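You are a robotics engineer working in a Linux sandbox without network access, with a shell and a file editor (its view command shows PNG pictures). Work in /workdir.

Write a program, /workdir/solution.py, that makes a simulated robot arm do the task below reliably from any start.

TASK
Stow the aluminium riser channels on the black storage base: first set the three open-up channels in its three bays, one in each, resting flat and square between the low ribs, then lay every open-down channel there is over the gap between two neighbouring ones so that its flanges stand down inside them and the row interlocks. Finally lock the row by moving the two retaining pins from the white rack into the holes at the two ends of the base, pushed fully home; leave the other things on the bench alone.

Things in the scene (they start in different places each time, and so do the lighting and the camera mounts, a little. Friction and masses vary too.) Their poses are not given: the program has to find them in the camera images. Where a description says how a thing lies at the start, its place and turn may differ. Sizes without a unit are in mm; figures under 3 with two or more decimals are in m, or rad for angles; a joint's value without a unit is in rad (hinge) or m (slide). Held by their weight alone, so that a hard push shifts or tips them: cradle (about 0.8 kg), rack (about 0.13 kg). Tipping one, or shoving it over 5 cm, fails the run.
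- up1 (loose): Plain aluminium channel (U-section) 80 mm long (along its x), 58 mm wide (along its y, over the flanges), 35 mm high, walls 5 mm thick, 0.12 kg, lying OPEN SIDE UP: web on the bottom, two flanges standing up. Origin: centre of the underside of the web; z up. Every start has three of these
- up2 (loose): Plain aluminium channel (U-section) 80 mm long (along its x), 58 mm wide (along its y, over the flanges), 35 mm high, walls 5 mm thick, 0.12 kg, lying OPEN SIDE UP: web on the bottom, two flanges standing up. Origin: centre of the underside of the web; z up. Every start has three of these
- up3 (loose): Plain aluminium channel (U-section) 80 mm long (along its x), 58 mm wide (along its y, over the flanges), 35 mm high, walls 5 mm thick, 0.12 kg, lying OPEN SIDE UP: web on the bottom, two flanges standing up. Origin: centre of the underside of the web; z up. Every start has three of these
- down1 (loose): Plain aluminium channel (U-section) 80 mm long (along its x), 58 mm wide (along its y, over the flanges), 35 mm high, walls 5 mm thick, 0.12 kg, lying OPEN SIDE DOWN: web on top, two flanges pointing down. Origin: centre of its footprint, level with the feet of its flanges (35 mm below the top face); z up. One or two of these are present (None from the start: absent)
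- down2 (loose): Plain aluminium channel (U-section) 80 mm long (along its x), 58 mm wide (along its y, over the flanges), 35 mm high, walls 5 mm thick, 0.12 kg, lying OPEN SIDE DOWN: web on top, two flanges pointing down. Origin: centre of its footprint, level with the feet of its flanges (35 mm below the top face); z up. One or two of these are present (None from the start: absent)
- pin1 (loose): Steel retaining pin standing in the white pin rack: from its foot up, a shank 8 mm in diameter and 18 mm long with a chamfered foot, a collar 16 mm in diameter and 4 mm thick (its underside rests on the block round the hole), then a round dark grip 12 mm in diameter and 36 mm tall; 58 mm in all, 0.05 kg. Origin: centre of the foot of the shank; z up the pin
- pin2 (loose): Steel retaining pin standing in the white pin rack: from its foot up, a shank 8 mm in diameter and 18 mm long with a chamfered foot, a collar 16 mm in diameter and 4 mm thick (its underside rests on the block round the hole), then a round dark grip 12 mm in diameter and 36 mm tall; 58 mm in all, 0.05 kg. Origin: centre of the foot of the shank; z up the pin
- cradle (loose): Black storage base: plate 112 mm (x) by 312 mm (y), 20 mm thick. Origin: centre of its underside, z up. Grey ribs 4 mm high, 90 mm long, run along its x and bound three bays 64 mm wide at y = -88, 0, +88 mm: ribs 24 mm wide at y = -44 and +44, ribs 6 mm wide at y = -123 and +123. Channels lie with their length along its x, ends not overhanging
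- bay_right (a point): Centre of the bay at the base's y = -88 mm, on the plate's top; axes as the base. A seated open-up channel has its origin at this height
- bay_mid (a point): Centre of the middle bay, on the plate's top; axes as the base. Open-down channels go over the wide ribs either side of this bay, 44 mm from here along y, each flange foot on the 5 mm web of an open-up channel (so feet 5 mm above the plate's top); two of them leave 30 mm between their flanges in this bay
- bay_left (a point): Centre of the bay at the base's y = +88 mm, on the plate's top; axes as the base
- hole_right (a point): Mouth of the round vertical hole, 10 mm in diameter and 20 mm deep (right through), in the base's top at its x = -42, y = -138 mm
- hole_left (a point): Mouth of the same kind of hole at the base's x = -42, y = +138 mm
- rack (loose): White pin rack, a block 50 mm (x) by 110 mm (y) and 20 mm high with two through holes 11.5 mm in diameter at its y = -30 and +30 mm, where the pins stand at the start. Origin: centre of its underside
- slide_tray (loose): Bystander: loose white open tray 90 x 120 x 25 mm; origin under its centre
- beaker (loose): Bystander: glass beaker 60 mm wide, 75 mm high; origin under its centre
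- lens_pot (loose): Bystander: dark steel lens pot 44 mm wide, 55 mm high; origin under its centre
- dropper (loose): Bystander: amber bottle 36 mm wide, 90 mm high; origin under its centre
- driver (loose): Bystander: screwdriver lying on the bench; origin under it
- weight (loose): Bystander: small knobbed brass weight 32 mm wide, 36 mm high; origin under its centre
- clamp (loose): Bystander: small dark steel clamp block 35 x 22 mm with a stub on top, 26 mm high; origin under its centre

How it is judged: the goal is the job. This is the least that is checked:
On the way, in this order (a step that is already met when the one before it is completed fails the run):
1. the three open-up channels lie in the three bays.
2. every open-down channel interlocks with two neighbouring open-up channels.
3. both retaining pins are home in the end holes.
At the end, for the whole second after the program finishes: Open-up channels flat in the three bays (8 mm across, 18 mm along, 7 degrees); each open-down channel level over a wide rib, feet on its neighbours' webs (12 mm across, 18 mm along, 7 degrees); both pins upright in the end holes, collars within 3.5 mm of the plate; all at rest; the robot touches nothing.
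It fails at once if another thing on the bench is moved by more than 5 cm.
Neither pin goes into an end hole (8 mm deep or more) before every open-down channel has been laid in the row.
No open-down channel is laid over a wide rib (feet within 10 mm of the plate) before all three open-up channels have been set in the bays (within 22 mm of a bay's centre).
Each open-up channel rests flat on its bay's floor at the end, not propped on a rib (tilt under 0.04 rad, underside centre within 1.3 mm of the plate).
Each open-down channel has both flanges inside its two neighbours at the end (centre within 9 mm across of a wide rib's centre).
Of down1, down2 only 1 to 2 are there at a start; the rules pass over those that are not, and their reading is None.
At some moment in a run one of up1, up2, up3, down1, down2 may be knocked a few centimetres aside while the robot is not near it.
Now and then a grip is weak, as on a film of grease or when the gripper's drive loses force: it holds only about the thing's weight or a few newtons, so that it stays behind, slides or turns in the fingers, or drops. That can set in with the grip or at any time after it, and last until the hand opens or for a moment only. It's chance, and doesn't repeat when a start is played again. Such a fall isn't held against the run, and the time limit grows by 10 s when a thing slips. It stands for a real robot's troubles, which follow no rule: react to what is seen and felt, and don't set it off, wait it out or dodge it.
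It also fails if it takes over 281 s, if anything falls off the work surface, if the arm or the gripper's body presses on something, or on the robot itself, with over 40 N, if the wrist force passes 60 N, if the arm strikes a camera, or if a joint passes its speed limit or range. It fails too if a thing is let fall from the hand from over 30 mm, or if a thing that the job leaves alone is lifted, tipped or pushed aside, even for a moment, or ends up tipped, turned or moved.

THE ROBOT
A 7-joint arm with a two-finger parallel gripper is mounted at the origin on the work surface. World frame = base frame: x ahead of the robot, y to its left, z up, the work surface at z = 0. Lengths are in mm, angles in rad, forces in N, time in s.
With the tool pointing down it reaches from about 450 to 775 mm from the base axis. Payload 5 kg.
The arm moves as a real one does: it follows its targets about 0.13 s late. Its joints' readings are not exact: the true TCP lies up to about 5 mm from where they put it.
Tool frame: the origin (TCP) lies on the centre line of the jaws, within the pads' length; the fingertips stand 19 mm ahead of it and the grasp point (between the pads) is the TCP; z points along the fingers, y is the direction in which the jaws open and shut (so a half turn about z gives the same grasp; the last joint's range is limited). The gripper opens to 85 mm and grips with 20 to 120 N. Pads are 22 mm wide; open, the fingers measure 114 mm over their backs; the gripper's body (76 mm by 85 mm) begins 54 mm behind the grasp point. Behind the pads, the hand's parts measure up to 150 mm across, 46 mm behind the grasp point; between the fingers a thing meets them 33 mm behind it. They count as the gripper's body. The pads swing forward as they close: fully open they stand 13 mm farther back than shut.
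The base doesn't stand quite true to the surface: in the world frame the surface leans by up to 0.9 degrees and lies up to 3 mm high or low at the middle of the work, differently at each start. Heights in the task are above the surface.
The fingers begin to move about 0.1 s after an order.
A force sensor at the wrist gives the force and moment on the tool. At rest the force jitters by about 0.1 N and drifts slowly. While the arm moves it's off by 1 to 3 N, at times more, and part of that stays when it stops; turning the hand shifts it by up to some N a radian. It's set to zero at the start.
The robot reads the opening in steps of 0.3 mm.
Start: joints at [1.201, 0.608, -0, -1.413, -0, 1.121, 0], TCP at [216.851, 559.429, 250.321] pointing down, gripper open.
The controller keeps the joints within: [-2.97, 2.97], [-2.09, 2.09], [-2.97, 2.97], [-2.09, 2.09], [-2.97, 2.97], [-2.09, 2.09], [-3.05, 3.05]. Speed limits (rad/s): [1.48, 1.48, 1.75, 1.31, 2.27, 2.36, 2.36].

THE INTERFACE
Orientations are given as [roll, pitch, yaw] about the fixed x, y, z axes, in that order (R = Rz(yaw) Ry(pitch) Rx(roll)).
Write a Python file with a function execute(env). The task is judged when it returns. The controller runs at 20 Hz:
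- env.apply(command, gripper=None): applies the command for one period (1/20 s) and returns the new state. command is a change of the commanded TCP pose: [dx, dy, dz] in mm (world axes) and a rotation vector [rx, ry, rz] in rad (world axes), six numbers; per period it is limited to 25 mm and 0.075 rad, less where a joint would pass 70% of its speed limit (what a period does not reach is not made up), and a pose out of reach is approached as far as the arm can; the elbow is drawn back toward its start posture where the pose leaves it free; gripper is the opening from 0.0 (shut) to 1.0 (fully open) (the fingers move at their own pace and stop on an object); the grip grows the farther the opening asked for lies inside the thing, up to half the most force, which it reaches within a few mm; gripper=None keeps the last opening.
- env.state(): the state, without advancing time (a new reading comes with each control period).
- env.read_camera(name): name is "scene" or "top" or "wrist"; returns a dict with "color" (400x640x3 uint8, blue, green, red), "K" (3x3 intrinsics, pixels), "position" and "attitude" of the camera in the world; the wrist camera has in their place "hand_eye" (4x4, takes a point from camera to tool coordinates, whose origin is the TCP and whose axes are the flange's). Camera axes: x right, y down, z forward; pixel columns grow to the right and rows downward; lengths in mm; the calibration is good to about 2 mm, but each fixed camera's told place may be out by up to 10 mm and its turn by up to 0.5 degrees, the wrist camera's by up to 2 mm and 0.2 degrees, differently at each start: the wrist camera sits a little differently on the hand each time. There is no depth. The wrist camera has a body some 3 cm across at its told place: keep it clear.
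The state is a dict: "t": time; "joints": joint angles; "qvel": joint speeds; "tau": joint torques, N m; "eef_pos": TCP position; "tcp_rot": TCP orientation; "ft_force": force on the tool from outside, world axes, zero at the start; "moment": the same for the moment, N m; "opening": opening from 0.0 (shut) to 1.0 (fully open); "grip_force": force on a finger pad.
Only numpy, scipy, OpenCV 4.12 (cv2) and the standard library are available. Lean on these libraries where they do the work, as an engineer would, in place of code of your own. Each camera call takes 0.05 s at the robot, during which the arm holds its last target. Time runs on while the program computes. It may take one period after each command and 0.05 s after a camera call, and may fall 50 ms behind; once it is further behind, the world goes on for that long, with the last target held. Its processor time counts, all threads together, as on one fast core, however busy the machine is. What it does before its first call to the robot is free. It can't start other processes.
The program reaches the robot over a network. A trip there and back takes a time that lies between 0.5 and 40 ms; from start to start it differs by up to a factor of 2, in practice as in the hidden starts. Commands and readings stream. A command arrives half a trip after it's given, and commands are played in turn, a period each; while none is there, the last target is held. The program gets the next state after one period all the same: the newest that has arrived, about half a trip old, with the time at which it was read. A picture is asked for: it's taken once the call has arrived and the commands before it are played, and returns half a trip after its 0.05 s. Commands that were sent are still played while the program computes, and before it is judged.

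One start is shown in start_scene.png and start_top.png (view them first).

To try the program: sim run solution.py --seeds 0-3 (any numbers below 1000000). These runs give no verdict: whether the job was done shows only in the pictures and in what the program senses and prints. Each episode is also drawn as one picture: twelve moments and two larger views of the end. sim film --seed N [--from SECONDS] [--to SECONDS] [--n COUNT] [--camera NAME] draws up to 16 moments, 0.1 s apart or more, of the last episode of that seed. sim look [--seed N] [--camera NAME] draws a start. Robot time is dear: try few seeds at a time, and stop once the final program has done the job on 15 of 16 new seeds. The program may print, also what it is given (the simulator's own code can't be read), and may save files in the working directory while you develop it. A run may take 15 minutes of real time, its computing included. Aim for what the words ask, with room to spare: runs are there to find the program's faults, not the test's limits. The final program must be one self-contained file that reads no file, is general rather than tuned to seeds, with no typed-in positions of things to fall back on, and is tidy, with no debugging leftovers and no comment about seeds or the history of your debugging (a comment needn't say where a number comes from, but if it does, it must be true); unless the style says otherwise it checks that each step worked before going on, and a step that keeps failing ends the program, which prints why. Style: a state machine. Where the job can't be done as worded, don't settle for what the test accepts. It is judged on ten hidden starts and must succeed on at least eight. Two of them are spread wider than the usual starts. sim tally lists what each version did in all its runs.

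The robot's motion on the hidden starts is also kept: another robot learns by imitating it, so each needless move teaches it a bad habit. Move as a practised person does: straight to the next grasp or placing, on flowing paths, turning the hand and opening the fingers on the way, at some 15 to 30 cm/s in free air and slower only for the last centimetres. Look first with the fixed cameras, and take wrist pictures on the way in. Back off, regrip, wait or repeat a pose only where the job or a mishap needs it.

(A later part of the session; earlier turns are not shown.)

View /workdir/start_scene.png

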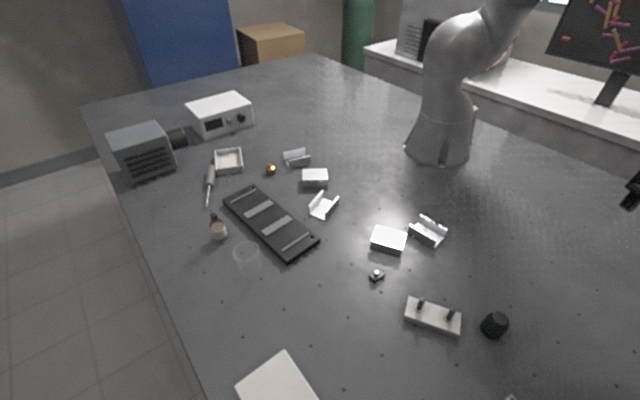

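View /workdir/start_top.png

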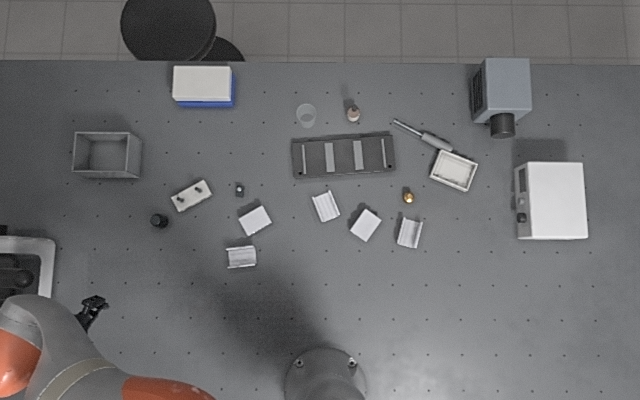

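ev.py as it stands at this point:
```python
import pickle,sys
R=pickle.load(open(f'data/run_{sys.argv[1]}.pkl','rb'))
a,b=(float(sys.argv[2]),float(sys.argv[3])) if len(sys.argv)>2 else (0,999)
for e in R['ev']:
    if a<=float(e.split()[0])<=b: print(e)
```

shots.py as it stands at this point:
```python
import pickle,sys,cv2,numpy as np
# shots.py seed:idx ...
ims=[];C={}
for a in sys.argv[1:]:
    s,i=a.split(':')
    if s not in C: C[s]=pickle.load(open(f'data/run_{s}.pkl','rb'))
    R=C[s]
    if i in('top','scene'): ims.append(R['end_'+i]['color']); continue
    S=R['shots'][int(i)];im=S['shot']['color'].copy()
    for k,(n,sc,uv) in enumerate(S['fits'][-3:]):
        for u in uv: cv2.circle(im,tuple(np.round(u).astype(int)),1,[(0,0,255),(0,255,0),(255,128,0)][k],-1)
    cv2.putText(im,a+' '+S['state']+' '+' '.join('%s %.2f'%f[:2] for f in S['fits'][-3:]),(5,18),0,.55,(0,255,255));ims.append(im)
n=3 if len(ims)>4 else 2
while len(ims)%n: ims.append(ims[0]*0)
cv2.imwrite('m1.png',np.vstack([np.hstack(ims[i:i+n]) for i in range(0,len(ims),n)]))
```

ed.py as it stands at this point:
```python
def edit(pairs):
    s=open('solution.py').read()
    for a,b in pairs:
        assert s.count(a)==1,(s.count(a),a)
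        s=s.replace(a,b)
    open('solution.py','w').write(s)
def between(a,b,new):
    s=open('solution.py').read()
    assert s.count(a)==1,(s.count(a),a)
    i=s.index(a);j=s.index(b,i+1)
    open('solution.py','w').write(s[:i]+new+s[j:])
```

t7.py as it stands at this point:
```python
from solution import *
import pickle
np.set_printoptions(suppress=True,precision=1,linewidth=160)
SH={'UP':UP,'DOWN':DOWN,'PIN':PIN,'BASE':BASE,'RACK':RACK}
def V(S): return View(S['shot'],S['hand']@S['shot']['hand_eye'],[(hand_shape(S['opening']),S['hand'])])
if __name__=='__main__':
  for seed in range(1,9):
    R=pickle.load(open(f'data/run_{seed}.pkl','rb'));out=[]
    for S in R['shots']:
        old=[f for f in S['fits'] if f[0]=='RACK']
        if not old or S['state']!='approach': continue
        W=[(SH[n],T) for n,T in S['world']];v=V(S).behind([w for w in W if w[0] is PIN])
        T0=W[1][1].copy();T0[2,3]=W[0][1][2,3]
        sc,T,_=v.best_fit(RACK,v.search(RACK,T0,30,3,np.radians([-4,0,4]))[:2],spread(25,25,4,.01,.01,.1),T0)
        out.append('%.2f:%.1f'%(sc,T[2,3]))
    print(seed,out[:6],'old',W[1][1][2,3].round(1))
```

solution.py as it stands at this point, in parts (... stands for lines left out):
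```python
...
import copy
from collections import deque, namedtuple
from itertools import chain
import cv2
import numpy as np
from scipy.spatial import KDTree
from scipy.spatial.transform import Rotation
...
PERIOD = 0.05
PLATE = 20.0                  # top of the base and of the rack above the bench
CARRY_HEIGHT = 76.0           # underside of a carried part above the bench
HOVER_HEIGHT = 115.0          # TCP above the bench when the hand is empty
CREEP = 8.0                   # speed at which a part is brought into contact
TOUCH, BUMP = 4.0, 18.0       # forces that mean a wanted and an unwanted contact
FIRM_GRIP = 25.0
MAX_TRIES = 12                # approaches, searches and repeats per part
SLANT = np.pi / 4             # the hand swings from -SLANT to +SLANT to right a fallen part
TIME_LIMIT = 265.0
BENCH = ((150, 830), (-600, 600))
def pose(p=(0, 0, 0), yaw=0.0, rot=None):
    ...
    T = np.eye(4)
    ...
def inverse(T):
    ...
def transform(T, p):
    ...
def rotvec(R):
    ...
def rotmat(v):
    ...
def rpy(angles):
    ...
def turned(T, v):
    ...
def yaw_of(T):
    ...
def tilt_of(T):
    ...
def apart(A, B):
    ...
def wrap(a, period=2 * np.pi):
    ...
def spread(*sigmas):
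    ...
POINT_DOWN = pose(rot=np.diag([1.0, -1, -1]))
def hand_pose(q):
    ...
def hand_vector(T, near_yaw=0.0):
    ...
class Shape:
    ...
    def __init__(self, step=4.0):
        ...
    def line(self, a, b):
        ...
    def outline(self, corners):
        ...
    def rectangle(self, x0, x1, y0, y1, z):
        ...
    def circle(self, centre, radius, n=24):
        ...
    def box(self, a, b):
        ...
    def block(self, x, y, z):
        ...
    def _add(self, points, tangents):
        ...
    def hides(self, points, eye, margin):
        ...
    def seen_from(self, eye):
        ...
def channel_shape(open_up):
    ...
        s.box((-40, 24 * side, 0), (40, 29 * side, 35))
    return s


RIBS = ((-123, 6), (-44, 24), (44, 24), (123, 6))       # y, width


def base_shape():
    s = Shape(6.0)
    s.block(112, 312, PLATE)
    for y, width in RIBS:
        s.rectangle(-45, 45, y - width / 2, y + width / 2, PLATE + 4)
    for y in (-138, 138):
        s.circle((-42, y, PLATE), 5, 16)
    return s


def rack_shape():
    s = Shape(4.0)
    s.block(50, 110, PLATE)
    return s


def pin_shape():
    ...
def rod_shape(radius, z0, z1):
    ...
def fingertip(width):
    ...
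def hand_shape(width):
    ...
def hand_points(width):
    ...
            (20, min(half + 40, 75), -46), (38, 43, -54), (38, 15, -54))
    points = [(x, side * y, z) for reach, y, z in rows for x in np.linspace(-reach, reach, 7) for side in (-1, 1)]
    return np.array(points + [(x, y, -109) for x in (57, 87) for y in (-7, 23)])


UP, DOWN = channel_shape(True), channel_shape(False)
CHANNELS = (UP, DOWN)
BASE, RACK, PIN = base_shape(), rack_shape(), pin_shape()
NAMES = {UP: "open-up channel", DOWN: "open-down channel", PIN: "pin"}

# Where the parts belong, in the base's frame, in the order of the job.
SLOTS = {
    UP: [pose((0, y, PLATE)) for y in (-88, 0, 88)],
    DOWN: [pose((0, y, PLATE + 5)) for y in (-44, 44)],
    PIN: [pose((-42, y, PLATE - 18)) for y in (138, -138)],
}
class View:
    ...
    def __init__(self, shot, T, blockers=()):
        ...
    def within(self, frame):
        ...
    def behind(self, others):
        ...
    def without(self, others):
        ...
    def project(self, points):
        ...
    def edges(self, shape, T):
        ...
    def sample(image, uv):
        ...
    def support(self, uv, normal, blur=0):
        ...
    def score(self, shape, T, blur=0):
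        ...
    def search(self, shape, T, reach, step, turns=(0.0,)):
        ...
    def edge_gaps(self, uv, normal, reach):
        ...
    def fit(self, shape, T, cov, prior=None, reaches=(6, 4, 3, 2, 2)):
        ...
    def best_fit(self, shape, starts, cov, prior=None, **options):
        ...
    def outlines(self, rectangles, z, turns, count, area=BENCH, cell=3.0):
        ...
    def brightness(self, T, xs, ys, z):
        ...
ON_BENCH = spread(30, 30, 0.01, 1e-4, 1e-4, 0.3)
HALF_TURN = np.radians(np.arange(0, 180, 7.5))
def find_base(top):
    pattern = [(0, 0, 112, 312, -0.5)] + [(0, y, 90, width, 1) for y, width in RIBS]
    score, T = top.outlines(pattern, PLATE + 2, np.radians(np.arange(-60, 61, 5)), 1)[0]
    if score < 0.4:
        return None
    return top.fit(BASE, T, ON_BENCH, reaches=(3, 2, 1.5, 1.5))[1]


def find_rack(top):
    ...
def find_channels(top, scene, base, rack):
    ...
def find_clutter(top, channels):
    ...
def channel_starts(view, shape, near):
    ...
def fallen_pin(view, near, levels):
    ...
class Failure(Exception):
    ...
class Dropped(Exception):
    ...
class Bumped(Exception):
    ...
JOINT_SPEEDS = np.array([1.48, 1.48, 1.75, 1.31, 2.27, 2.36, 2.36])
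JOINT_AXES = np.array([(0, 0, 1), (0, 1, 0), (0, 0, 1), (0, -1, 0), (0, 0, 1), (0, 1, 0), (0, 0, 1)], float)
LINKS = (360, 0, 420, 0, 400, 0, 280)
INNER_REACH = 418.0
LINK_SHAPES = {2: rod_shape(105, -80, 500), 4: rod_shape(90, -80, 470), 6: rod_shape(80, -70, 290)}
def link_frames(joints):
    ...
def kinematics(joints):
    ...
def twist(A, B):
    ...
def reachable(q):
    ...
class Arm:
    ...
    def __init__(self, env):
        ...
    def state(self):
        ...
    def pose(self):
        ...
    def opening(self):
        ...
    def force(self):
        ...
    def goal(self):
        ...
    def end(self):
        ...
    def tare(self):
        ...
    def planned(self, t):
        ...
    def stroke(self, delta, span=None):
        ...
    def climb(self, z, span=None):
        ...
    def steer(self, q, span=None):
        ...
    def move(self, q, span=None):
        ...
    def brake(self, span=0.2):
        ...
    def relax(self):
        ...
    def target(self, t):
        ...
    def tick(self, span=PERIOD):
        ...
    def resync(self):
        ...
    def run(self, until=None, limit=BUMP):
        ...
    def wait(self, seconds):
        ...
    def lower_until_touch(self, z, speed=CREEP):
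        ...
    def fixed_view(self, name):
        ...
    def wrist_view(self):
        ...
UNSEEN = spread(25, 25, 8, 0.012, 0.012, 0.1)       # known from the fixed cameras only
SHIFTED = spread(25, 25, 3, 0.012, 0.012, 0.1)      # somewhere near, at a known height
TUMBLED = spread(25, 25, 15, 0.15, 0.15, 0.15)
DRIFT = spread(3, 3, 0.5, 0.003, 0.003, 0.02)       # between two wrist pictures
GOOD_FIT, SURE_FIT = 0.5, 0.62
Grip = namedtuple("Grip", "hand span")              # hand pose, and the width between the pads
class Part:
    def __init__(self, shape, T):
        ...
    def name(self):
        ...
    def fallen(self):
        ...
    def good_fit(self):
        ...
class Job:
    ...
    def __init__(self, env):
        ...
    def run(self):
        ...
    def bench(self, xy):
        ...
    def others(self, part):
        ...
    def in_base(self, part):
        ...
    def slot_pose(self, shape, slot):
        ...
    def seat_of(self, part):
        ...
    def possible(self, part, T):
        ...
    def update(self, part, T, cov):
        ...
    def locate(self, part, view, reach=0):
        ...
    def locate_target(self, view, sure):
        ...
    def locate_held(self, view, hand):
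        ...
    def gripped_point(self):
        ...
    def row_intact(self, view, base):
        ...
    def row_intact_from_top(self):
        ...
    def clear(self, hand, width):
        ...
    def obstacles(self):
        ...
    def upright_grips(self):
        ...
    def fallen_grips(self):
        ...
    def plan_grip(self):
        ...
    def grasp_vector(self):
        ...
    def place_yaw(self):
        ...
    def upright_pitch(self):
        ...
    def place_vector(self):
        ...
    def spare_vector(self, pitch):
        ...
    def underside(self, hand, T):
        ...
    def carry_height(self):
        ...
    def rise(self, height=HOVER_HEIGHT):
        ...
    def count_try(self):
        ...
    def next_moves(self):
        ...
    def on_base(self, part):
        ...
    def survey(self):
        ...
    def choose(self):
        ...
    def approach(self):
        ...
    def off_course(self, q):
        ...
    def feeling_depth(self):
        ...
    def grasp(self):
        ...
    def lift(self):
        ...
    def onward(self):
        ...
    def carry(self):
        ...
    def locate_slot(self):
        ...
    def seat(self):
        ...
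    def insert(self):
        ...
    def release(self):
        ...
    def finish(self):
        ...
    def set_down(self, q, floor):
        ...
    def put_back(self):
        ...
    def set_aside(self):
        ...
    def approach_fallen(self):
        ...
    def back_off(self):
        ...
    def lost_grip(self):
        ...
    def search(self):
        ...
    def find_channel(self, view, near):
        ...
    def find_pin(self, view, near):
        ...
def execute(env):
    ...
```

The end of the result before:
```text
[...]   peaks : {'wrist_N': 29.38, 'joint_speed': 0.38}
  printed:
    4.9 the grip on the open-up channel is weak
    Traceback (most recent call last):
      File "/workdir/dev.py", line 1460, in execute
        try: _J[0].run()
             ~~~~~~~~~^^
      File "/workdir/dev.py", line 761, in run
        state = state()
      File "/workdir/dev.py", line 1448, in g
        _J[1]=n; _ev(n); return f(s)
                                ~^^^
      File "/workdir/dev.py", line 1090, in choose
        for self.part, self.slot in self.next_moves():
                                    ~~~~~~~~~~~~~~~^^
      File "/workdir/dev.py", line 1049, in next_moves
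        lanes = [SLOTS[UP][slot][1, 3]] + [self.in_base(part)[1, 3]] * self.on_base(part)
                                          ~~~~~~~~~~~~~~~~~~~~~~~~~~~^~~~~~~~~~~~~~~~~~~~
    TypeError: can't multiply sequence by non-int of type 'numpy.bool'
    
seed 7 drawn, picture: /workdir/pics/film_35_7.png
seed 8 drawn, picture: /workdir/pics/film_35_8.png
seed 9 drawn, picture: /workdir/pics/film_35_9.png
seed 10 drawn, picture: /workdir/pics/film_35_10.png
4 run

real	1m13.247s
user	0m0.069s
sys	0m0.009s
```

```bash
cd /workdir; wc -l solution.py; python3 ev.py 7 29 99 | cut -c1-90;echo;  python3 ev.py 9 44.5 99| cut -c1-90; python3 - <<'E'
import pickle,cv2,numpy as np
ims=[]
for s,t in ((7,31.7),(9,45.9),(9,47.6)):
    R=pickle.load(open(f'data/run_{s}.pkl','rb'))
    i=int(np.argmin([abs(S['t']-t) for S in R['shots']]));print(s,i,R['shots'][i]['name'])
E
```

```text
1398 solution.py
29.50    #24 DOWN 0.71 n=80 646.0 9.9 29.1 | -0.0 -0.1 175.8
29.50    #24 BASE 0.77 n=142 642.6 -33.6 4.6 | 0.8 -0.3 -4.3
29.50    #24 UP 0.72 n=77 649.2 53.9 26.1 | 1.3 -0.2 -3.8
29.50    #24 UP 0.69 n=107 635.3 -120.4 23.9 | -1.6 0.0 175.8
29.50    #24 UP 0.64 n=72 642.3 -33.3 24.7 | -0.9 0.1 175.7
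29.50    seat 1 0.3 43.9 23.9 | 0.7 -0.4 -179.9
29.50 choose
29.50 approach
30.41    #25 RACK 0.85 n=99 592.8 270.6 10.7 | 0.1 0.0 22.9
30.41    #25 RACK 0.86 n=100 592.4 270.9 9.7 | 0.1 -0.0 23.0
30.41    #25 PIN 0.53 n=96 604.8 241.0 12.6 | 0.0 -0.0 22.9
31.12    #26 RACK 0.87 n=98 594.0 269.0 10.4 | 0.0 0.0 22.5
31.12    #26 RACK 0.87 n=97 593.9 269.0 10.3 | 0.1 0.1 22.5
31.12    #26 PIN 0.52 n=94 605.2 242.2 12.4 | 0.0 0.0 22.9
31.73 grasp
31.73    #27 BASE 0.53 n=322 644.1 -39.3 0.0 | 0.0 -0.0 -4.8
31.73    #27 UP 0.37 n=107 651.2 48.5 20.4 | 0.5 0.2 -4.3
31.73    #27 UP 0.50 n=113 648.8 56.0 20.5 | 0.6 0.2 -4.3
31.73    #27 UP 0.32 n=171 636.4 -125.3 20.6 | -0.8 -0.5 175.0
31.73    #27 UP 0.69 n=159 602.9 -128.2 20.7 | -0.7 -0.4 175.3
31.73    #27 UP 0.23 n=113 643.4 -39.1 20.1 | -0.3 -0.3 175.3
31.73    #27 UP 0.41 n=114 640.2 -46.2 20.2 | -0.2 -0.3 176.1
31.73    #27 DOWN 0.35 n=99 647.0 3.9 23.8 | 0.7 -0.3 175.3
31.73 !! an open-up channel has left its place in the row
31.73 !! an open-up channel has left its place in the row
31.73 !! an open-up channel has left its place in the row
32.27 choose
32.27 search
33.88    #28 RACK 0.69 n=32 593.7 267.0 10.3 | 0.2 0.0 22.5
33.88    #28 BASE 0.73 n=183 644.0 -34.6 4.7 | 0.7 -0.3 -4.5
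33.88    #28 DOWN 0.65 n=105 645.9 8.8 29.3 | -0.1 0.0 175.7
33.88    #28 UP 0.87 n=84 649.2 52.3 27.8 | -0.2 -0.6 -3.8
33.88    #28 UP 0.87 n=84 649.2 52.3 27.8 | -0.2 -0.6 -3.8
33.88    seat 2 -1.4 87.3 22.0 | -1.0 -0.3 0.7
33.88 choose
33.88 search
35.34    #29 RACK 0.00 n=0 593.7 267.0 10.3 | 0.2 0.0 22.5
35.34    #29 BASE 0.58 n=172 644.3 -35.1 4.7 | 0.7 -0.3 -4.6
35.34    #29 UP 0.58 n=151 604.2 -119.5 22.8 | 1.6 -0.2 175.6
35.34    #29 UP 0.41 n=136 638.0 -120.2 39.9 | -0.5 -5.5 175.9
35.34    #29 UP 0.58 n=157 602.2 -126.0 17.1 | -0.8 -2.0 172.2
35.34    #29 UP 0.77 n=158 603.8 -124.5 22.9 | -1.4 -0.3 -4.6
35.34    #29 UP 0.35 n=144 610.0 -87.2 -6.8 | 1.2 -3.9 162.1
35.34    seat None -33.2 -92.1 19.5 | -2.1 0.0 -0.0
35.34 choose
35.34 search
36.62    #30 RACK 0.00 n=0 593.7 267.0 10.3 | 0.2 0.0 22.5
36.62    #30 BASE 0.72 n=162 644.2 -34.8 4.7 | 0.7 -0.4 -4.5
36.62    #30 DOWN 0.73 n=65 646.0 8.7 29.3 | 0.0 0.0 175.7
36.62    #30 UP 0.69 n=81 642.0 -35.7 25.3 | 2.2 0.4 175.6
36.62    #30 UP 0.69 n=81 642.0 -35.7 25.3 | 2.2 0.4 175.6
36.62    seat None -2.0 -0.8 20.6 | 2.9 -0.0 -179.9
36.62 choose

44.77    lower False dz=5.7 F=[ 0.6 -2.4  0.3]
44.92    lower True dz=3.1 F=[-3.5 -1.4 20.7]
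44.92 release
45.58    #36 PIN 0.49 n=107 633.6 -132.5 6.9 | -0.7 0.3 -54.5
45.58    #36 BASE 0.81 n=73 664.5 7.7 1.9 | -0.1 0.0 4.8
45.58    #36 UP 0.55 n=60 671.4 -81.4 22.5 | -1.0 0.5 4.9
45.58    #36 UP 0.15 n=27 656.4 -79.7 22.7 | -1.0 0.5 4.5
45.58    seat 1 -42.7 -137.1 4.8 | -0.6 0.4 -59.4
45.58 choose
45.58 finish
45.88    #37 BASE 0.61 n=198 672.2 7.8 0.0 | -0.0 -0.0 4.6
45.88    #37 UP 0.38 n=86 665.1 95.4 20.9 | -0.6 0.2 5.0
45.88    #37 UP 0.42 n=91 650.3 60.2 20.9 | -0.6 0.2 4.8
45.88    #37 UP 0.44 n=88 671.8 7.2 20.9 | 0.3 -0.4 -175.3
45.88    #37 DOWN -0.01 n=68 668.9 52.1 24.5 | -0.2 -0.0 -175.3
45.88    #37 DOWN 0.61 n=73 644.4 55.9 24.5 | -0.2 -0.1 -176.1
45.88 !! an open-down channel has left its place in the row
45.88 choose
45.88 search
47.64    #38 RACK 0.00 n=0 475.4 269.8 4.3 | 0.1 0.4 35.7
47.64    #38 BASE 0.50 n=117 663.6 7.3 2.2 | -0.1 0.1 5.0
47.64    #38 UP 0.49 n=142 655.1 95.3 22.9 | -0.6 0.3 4.8
47.64    #38 UP 0.27 n=124 663.8 8.0 23.1 | 0.4 -0.5 -175.1
47.64 !! an open-up channel has left its place in the row
47.64    #38 DOWN 0.37 n=73 633.3 50.4 24.3 | -1.4 -2.6 -175.9
47.64    #38 DOWN 0.26 n=76 668.4 55.2 20.9 | -4.6 -0.4 -176.0
47.64    #38 DOWN 0.50 n=96 666.0 15.4 -1.9 | 8.2 -10.1 0.9
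47.64    #38 DOWN 0.35 n=56 659.8 11.6 -3.7 | 0.7 0.8 10.7
47.64    #38 DOWN 0.48 n=63 645.7 73.4 5.8 | 1.8 -4.5 92.7
47.64    #38 DOWN 0.81 n=75 633.1 60.2 22.7 | 6.3 1.1 4.1
47.64    #38 DOWN 0.64 n=72 655.2 7.1 26.0 | -5.7 0.2 4.7
47.64    #38 DOWN 0.22 n=62 580.5 155.9 23.0 | 0.5 -3.4 46.7
47.64    seat None -25.8 55.4 20.5 | 6.4 1.1 -0.9
47.64 choose
47.64 search
48.83    #39 RACK 0.00 n=0 475.4 269.8 4.3 | 0.1 0.4 35.7
48.83    #39 BASE 0.76 n=140 663.6 7.4 2.0 | -0.2 0.1 4.9
48.83    #39 UP 0.81 n=62 671.0 -80.7 23.0 | -1.2 0.6 5.0
48.83    #39 UP 0.60 n=93 655.3 94.9 22.6 | -0.7 0.3 4.9
48.83    #39 UP 0.60 n=124 661.1 3.9 26.5 | 8.6 6.9 -175.7
48.83    #39 UP 0.60 n=124 661.1 3.9 26.5 | 8.6 6.9 -175.7
48.83    #39 UP 0.55 n=93 660.5 15.7 18.2 | 5.1 -1.8 1.0
48.83    #39 UP 0.74 n=114 661.1 13.8 19.7 | 5.1 0.6 4.8
48.83    #39 UP 0.28 n=98 659.3 -37.7 -0.6 | -1.2 1.0 171.1
48.83    #39 UP 0.73 n=113 661.0 13.7 20.5 | 5.1 0.5 4.7
48.83    #39 UP 0.74 n=115 661.0 13.7 20.4 | 5.1 0.6 4.8
48.83    #39 UP 0.32 n=103 661.2 16.3 21.5 | -1.5 1.7 173.7
48.83    #39 UP 0.59 n=117 678.5 15.9 13.2 | -5.2 17.6 -176.9
48.83    #39 UP 0.69 n=120 661.0 13.7 20.4 | 5.1 2.9 5.1
48.83    #39 UP 0.45 n=127 648.8 -37.0 9.2 | 3.4 20.0 2.2
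48.83    #39 UP 0.71 n=115 661.4 18.6 33.9 | 95.3 7.5 5.4
48.83    #39 UP 0.71 n=96 660.4 24.0 0.2 | 89.9 -1.8 5.3
48.83    #39 UP 0.39 n=97 667.5 22.1 40.6 | 92.1 3.5 -4.6
48.83    #39 UP 0.62 n=118 659.6 23.7 25.6 | 25.0 -2.4 4.0
48.83    #39 UP 0.62 n=118 659.5 23.7 25.6 | 25.1 -2.1 4.1
48.83    #39 UP 0.57 n=114 660.4 4.1 13.6 | 10.2 -1.2 -175.0
48.83    #39 UP 0.30 n=137 654.8 11.4 61.8 | -0.0 -3.9 1.1
48.83    #39 UP 0.35 n=139 655.5 6.7 55.9 | 1.8 3.5 9.4
48.83    #39 UP 0.26 n=133 654.7 8.8 51.1 | -1.6 -4.0 173.9
48.83    #39 UP 0.73 n=113 661.0 13.7 20.6 | 5.1 0.3 4.6
48.83    #39 UP 0.65 n=112 660.8 14.5 21.7 | 6.6 -1.3 4.5
48.83    #39 UP 0.55 n=119 661.6 4.0 24.5 | 8.8 1.8 -175.3
48.83    #39 UP 0.49 n=137 660.4 12.8 30.7 | -5.5 16.9 -176.9
48.83    #39 UP 0.42 n=136 656.9 13.3 19.0 | -2.3 26.4 7.7
48.83    #39 UP 0.40 n=151 656.6 14.8 25.8 | 5.7 29.3 4.6
48.83    #39 UP 0.54 n=139 659.0 17.6 65.5 | 91.1 18.7 6.5
48.83    #39 UP 0.66 n=97 667.1 19.9 49.3 | 90.3 0.1 4.7
48.83    #39 UP 0.33 n=97 671.3 18.4 54.3 | 89.2 0.8 -6.9
48.83    #39 UP 0.69 n=65 659.9 18.1 28.7 | 176.2 -6.5 4.1
48.83    #39 UP 0.63 n=65 660.3 18.4 26.3 | 176.2 -2.6 4.5
48.83    #39 UP 0.60 n=57 661.1 16.0 31.6 | 175.3 1.3 179.1
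48.83    #39 UP 0.38 n=151 660.0 11.5 41.7 | 1.6 23.9 -177.6
48.83    #39 UP 0.35 n=163 661.7 6.7 40.7 | 0.4 22.7 0.9
48.83    #39 UP 0.34 n=165 660.4 7.1 40.8 | -1.8 26.3 -171.1
48.83    #39 UP 0.53 n=125 658.8 25.4 35.2 | 32.0 -4.8 3.4
48.83    #39 UP 0.31 n=136 666.0 -20.2 38.6 | 35.1 0.1 -168.2
48.83    #39 UP 0.40 n=128 658.4 23.3 32.3 | 31.0 -2.5 8.1
48.83    seat None 4.4 12.0 47.3 | 90.5 0.0 -0.1
48.83 choose
7 27 top
9 37 top
9 38 wrist
```

```bash
cd /workdir; python3 shots.py 7:27 9:37 9:38 9:39; python3 - <<'E'
import pickle,cv2,numpy as np
m=cv2.imread('m1.png')
for k,(s,i) in enumerate(((7,27),(9,37))):
    S=pickle.load(open(f'data/run_{s}.pkl','rb'))['shots'][i]
    c=S['fits'][0][2].mean(0).astype(int) if k==0 else (320,170)
    m[:400,640*k:640*k+640]=cv2.resize(S['shot']['color'][c[1]-40:c[1]+40,c[0]-64:c[0]+64],None,fx=5,fy=5,interpolation=cv2.INTER_CUBIC)
cv2.imwrite('m1.png',m)
E
```

View /workdir/m1.png

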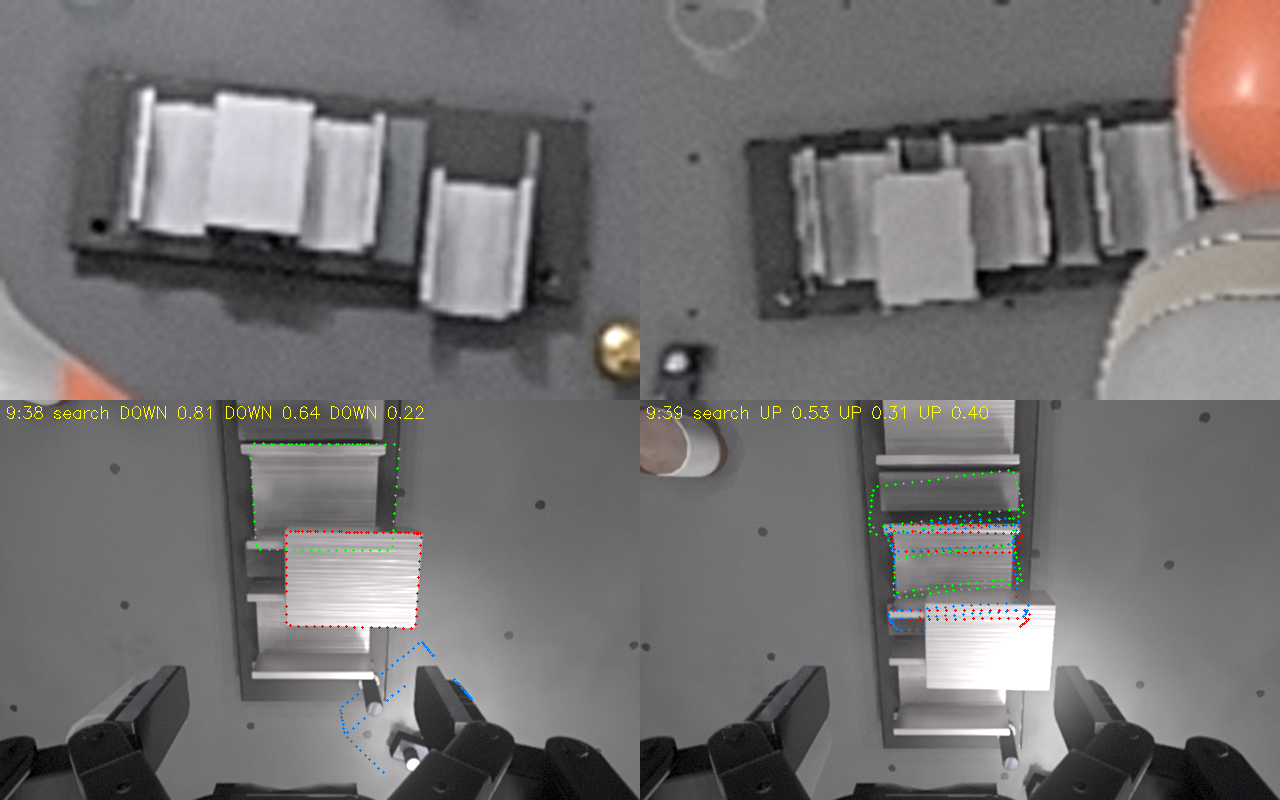

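```bash
cd /workdir; python3 - <<'E'
from ed import *
between("def base_shape():","def rack_shape",'''def base_shape(sides):
    """The base; from far above only its top is clear, so the sides can be left out."""
    s = Shape(6.0)
    if sides:
        s.block(112, 312, PLATE)
    else:
        s.rectangle(-56, 56, -156, 156, PLATE)
    for y, width in RIBS:
        s.rectangle(-45, 45, y - width / 2, y + width / 2, PLATE + 4)
    for y in (-138, 138):
        s.circle((-42, y, PLATE), 5, 16)
    return s


''')
edit([("BASE, RACK, PIN = base_shape(), rack_shape(), pin_shape()","BASE, BASE_TOP, RACK, PIN = base_shape(True), base_shape(False), rack_shape(), pin_shape()"),
("    return top.fit(BASE, T, ON_BENCH, reaches=(3, 2, 1.5, 1.5))[1]","    starts = top.search(BASE_TOP, T, 4.5, 1.5, np.radians(np.arange(-3, 4)))[:2]\n    return top.best_fit(BASE_TOP, starts, ON_BENCH, reaches=(1.5, 1, 1))[1]"),
])
E
cat > t8.py <<'E'
from t7 import *
import sys
for seed in map(int,sys.argv[1:]):
    R=pickle.load(open(f'data/run_{seed}.pkl','rb'))
    s=R['shots'][0]['shot'];B0=find_base(View(s,pose(s['position'],rot=rpy(s['attitude']))));print('seed',seed,B0[:2,3])
    for i,S in enumerate(R['shots']):
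        if 'row' not in S or S['name']!='top':continue
        b,parts,T,bl=S['row'];blk=[]
        for bx,cy,To in bl:
            h=Shape();h.boxes=bx;h.cylinders=cy;blk.append((h,To))
        v=View(S['shot'],T,blk);P=[(SH[n],B0@inverse(b)@T) for n,sl,T in parts if sl is not None]
        sc,B,_=v.behind(P).fit(BASE_TOP,B0,spread(1.5,1.5,.01,1e-4,1e-4,.005),reaches=(1.5,1))
        o='%2d %.1f B %.2f %s'%(i,S['t'],sc,(inverse(B0)@B)[:2,3]);P=[(h,B@inverse(B0)@T) for h,T in P]
        for k,(h,T) in enumerate(P):
            if h is PIN:continue
            w=v.behind(P[:k]+P[k+1:]);n=len(w.edges(h,T)[0])
            if n<55: o+=' | -';continue
            c=spread(3,3,.01,1e-4,1e-4,.02)
            s0,T0,_=w.best_fit(h,w.search(h,T,3,1),c,reaches=(1,1))
            s1,T1,_=w.best_fit(h,w.search(h,T,45,1.5),c,reaches=(1,1))
            o+=' | %s %.2f %s'%('U' if h is UP else 'D',s0,(inverse(T)@T0)[:2,3])+(' >%.2f %s'%(s1,(inverse(T)@T1)[:2,3]) if apart(T0,T1)>2 else '')
        print(o)
E
python3 t8.py 7 8 9
```

```text
seed 7 [644.1 -39.8]
 9 10.8 B 0.79 [0.  0.2] | U 0.53 [-2.7 -0.8]
15 17.9 B 0.76 [-0.   0.3] | U 0.53 [-2.7 -0.9] | U 0.45 [2.9 1. ] >0.49 [2.1 7.4]
21 25.1 B 0.71 [-0.2  0.7] | U 0.53 [-2.1 -1.4] | U 0.53 [ 2.9 -3.9] | U 0.46 [2.8 1.2] >0.46 [1.9 8. ]
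27 31.8 B 0.59 [-0.1  0.4] | U 0.36 [-3.2  0. ] >0.52 [-3.6  8.1] | U 0.35 [ 3. -2.] >0.69 [32.4  4.8] | U 0.28 [3.  2.3] >0.40 [ 5.1 31.1] | D 0.41 [3.1 1.3]
seed 8 [616.2 -60.8]
 9 11.1 B 0.71 [0.2 0.2] | U 0.53 [ 1.5 -0.5]
15 18.0 B 0.71 [0.6 0.2] | U 0.69 [1.4 0.2] | U 0.55 [ 1.6 -0.5]
22 27.1 B 0.71 [0.3 0.1] | U 0.71 [1.4 0.2] | U 0.72 [ 1.4 -1. ] | U 0.69 [-2.6  2.8]
28 34.4 B 0.68 [0.1 0.1] | U 0.67 [0.5 0.5] | U 0.66 [ 0.4 -1.7] >0.72 [ 0.6 -4.8] | U 0.60 [-2.2  2.7] >0.61 [-2.4  5.2] | D 0.70 [0.2 0.7]
34 42.9 B 0.65 [0.1 0. ] | U 0.67 [0.5 0.5] | U 0.65 [ 0.4 -1.8] >0.71 [ 0.6 -4.8] | U 0.60 [-2.2  2.6] >0.60 [-2.4  5.1] | D 0.70 [0.6 0.7]
38 50.4 B 0.67 [0.4 0.1] | U 0.68 [0.7 0.9] | U 0.69 [ 1.2 -1.6] >0.74 [ 1.  -4.9] | - | D 0.72 [-0.2  0.8]
seed 9 [672.7   7.8]
 9 11.5 B 0.62 [0.2 0.2] | U 0.54 [-1.7 -0.4]
15 18.3 B 0.61 [0.1 0.3] | U 0.54 [-1.6 -0.4] | U 0.54 [2.2 0.2]
21 25.7 B 0.57 [0.1 0.3] | U 0.53 [-0.7 -0.9] | U 0.54 [-1.5 -0.4] | U 0.55 [2.2 0.3]
27 32.2 B 0.63 [0.3 0.3] | U 0.52 [-1.2 -0.2] | U 0.45 [-2.3 -0.7] >0.36 [-22.   41.4] | U 0.50 [2.  0.3] | D 0.64 [1.  0.6]
33 39.6 B 0.58 [0.4 0.3] | U 0.52 [-0.9 -0.8] | U 0.45 [-2.4 -0.7] >0.37 [-21.9  41.3] | U 0.52 [2.  0.1] >-0.01 [ -6.4 -40.4] | D 0.66 [1.4 0.5]
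37 45.9 B 0.57 [-0.1  0.2] | - | U 0.37 [-1.  -0.6] >0.45 [-21.5  41.4] | U 0.54 [2.9 3.5] | D 0.17 [ 2.9 -4.3] >0.61 [24.9 -5.5]
```

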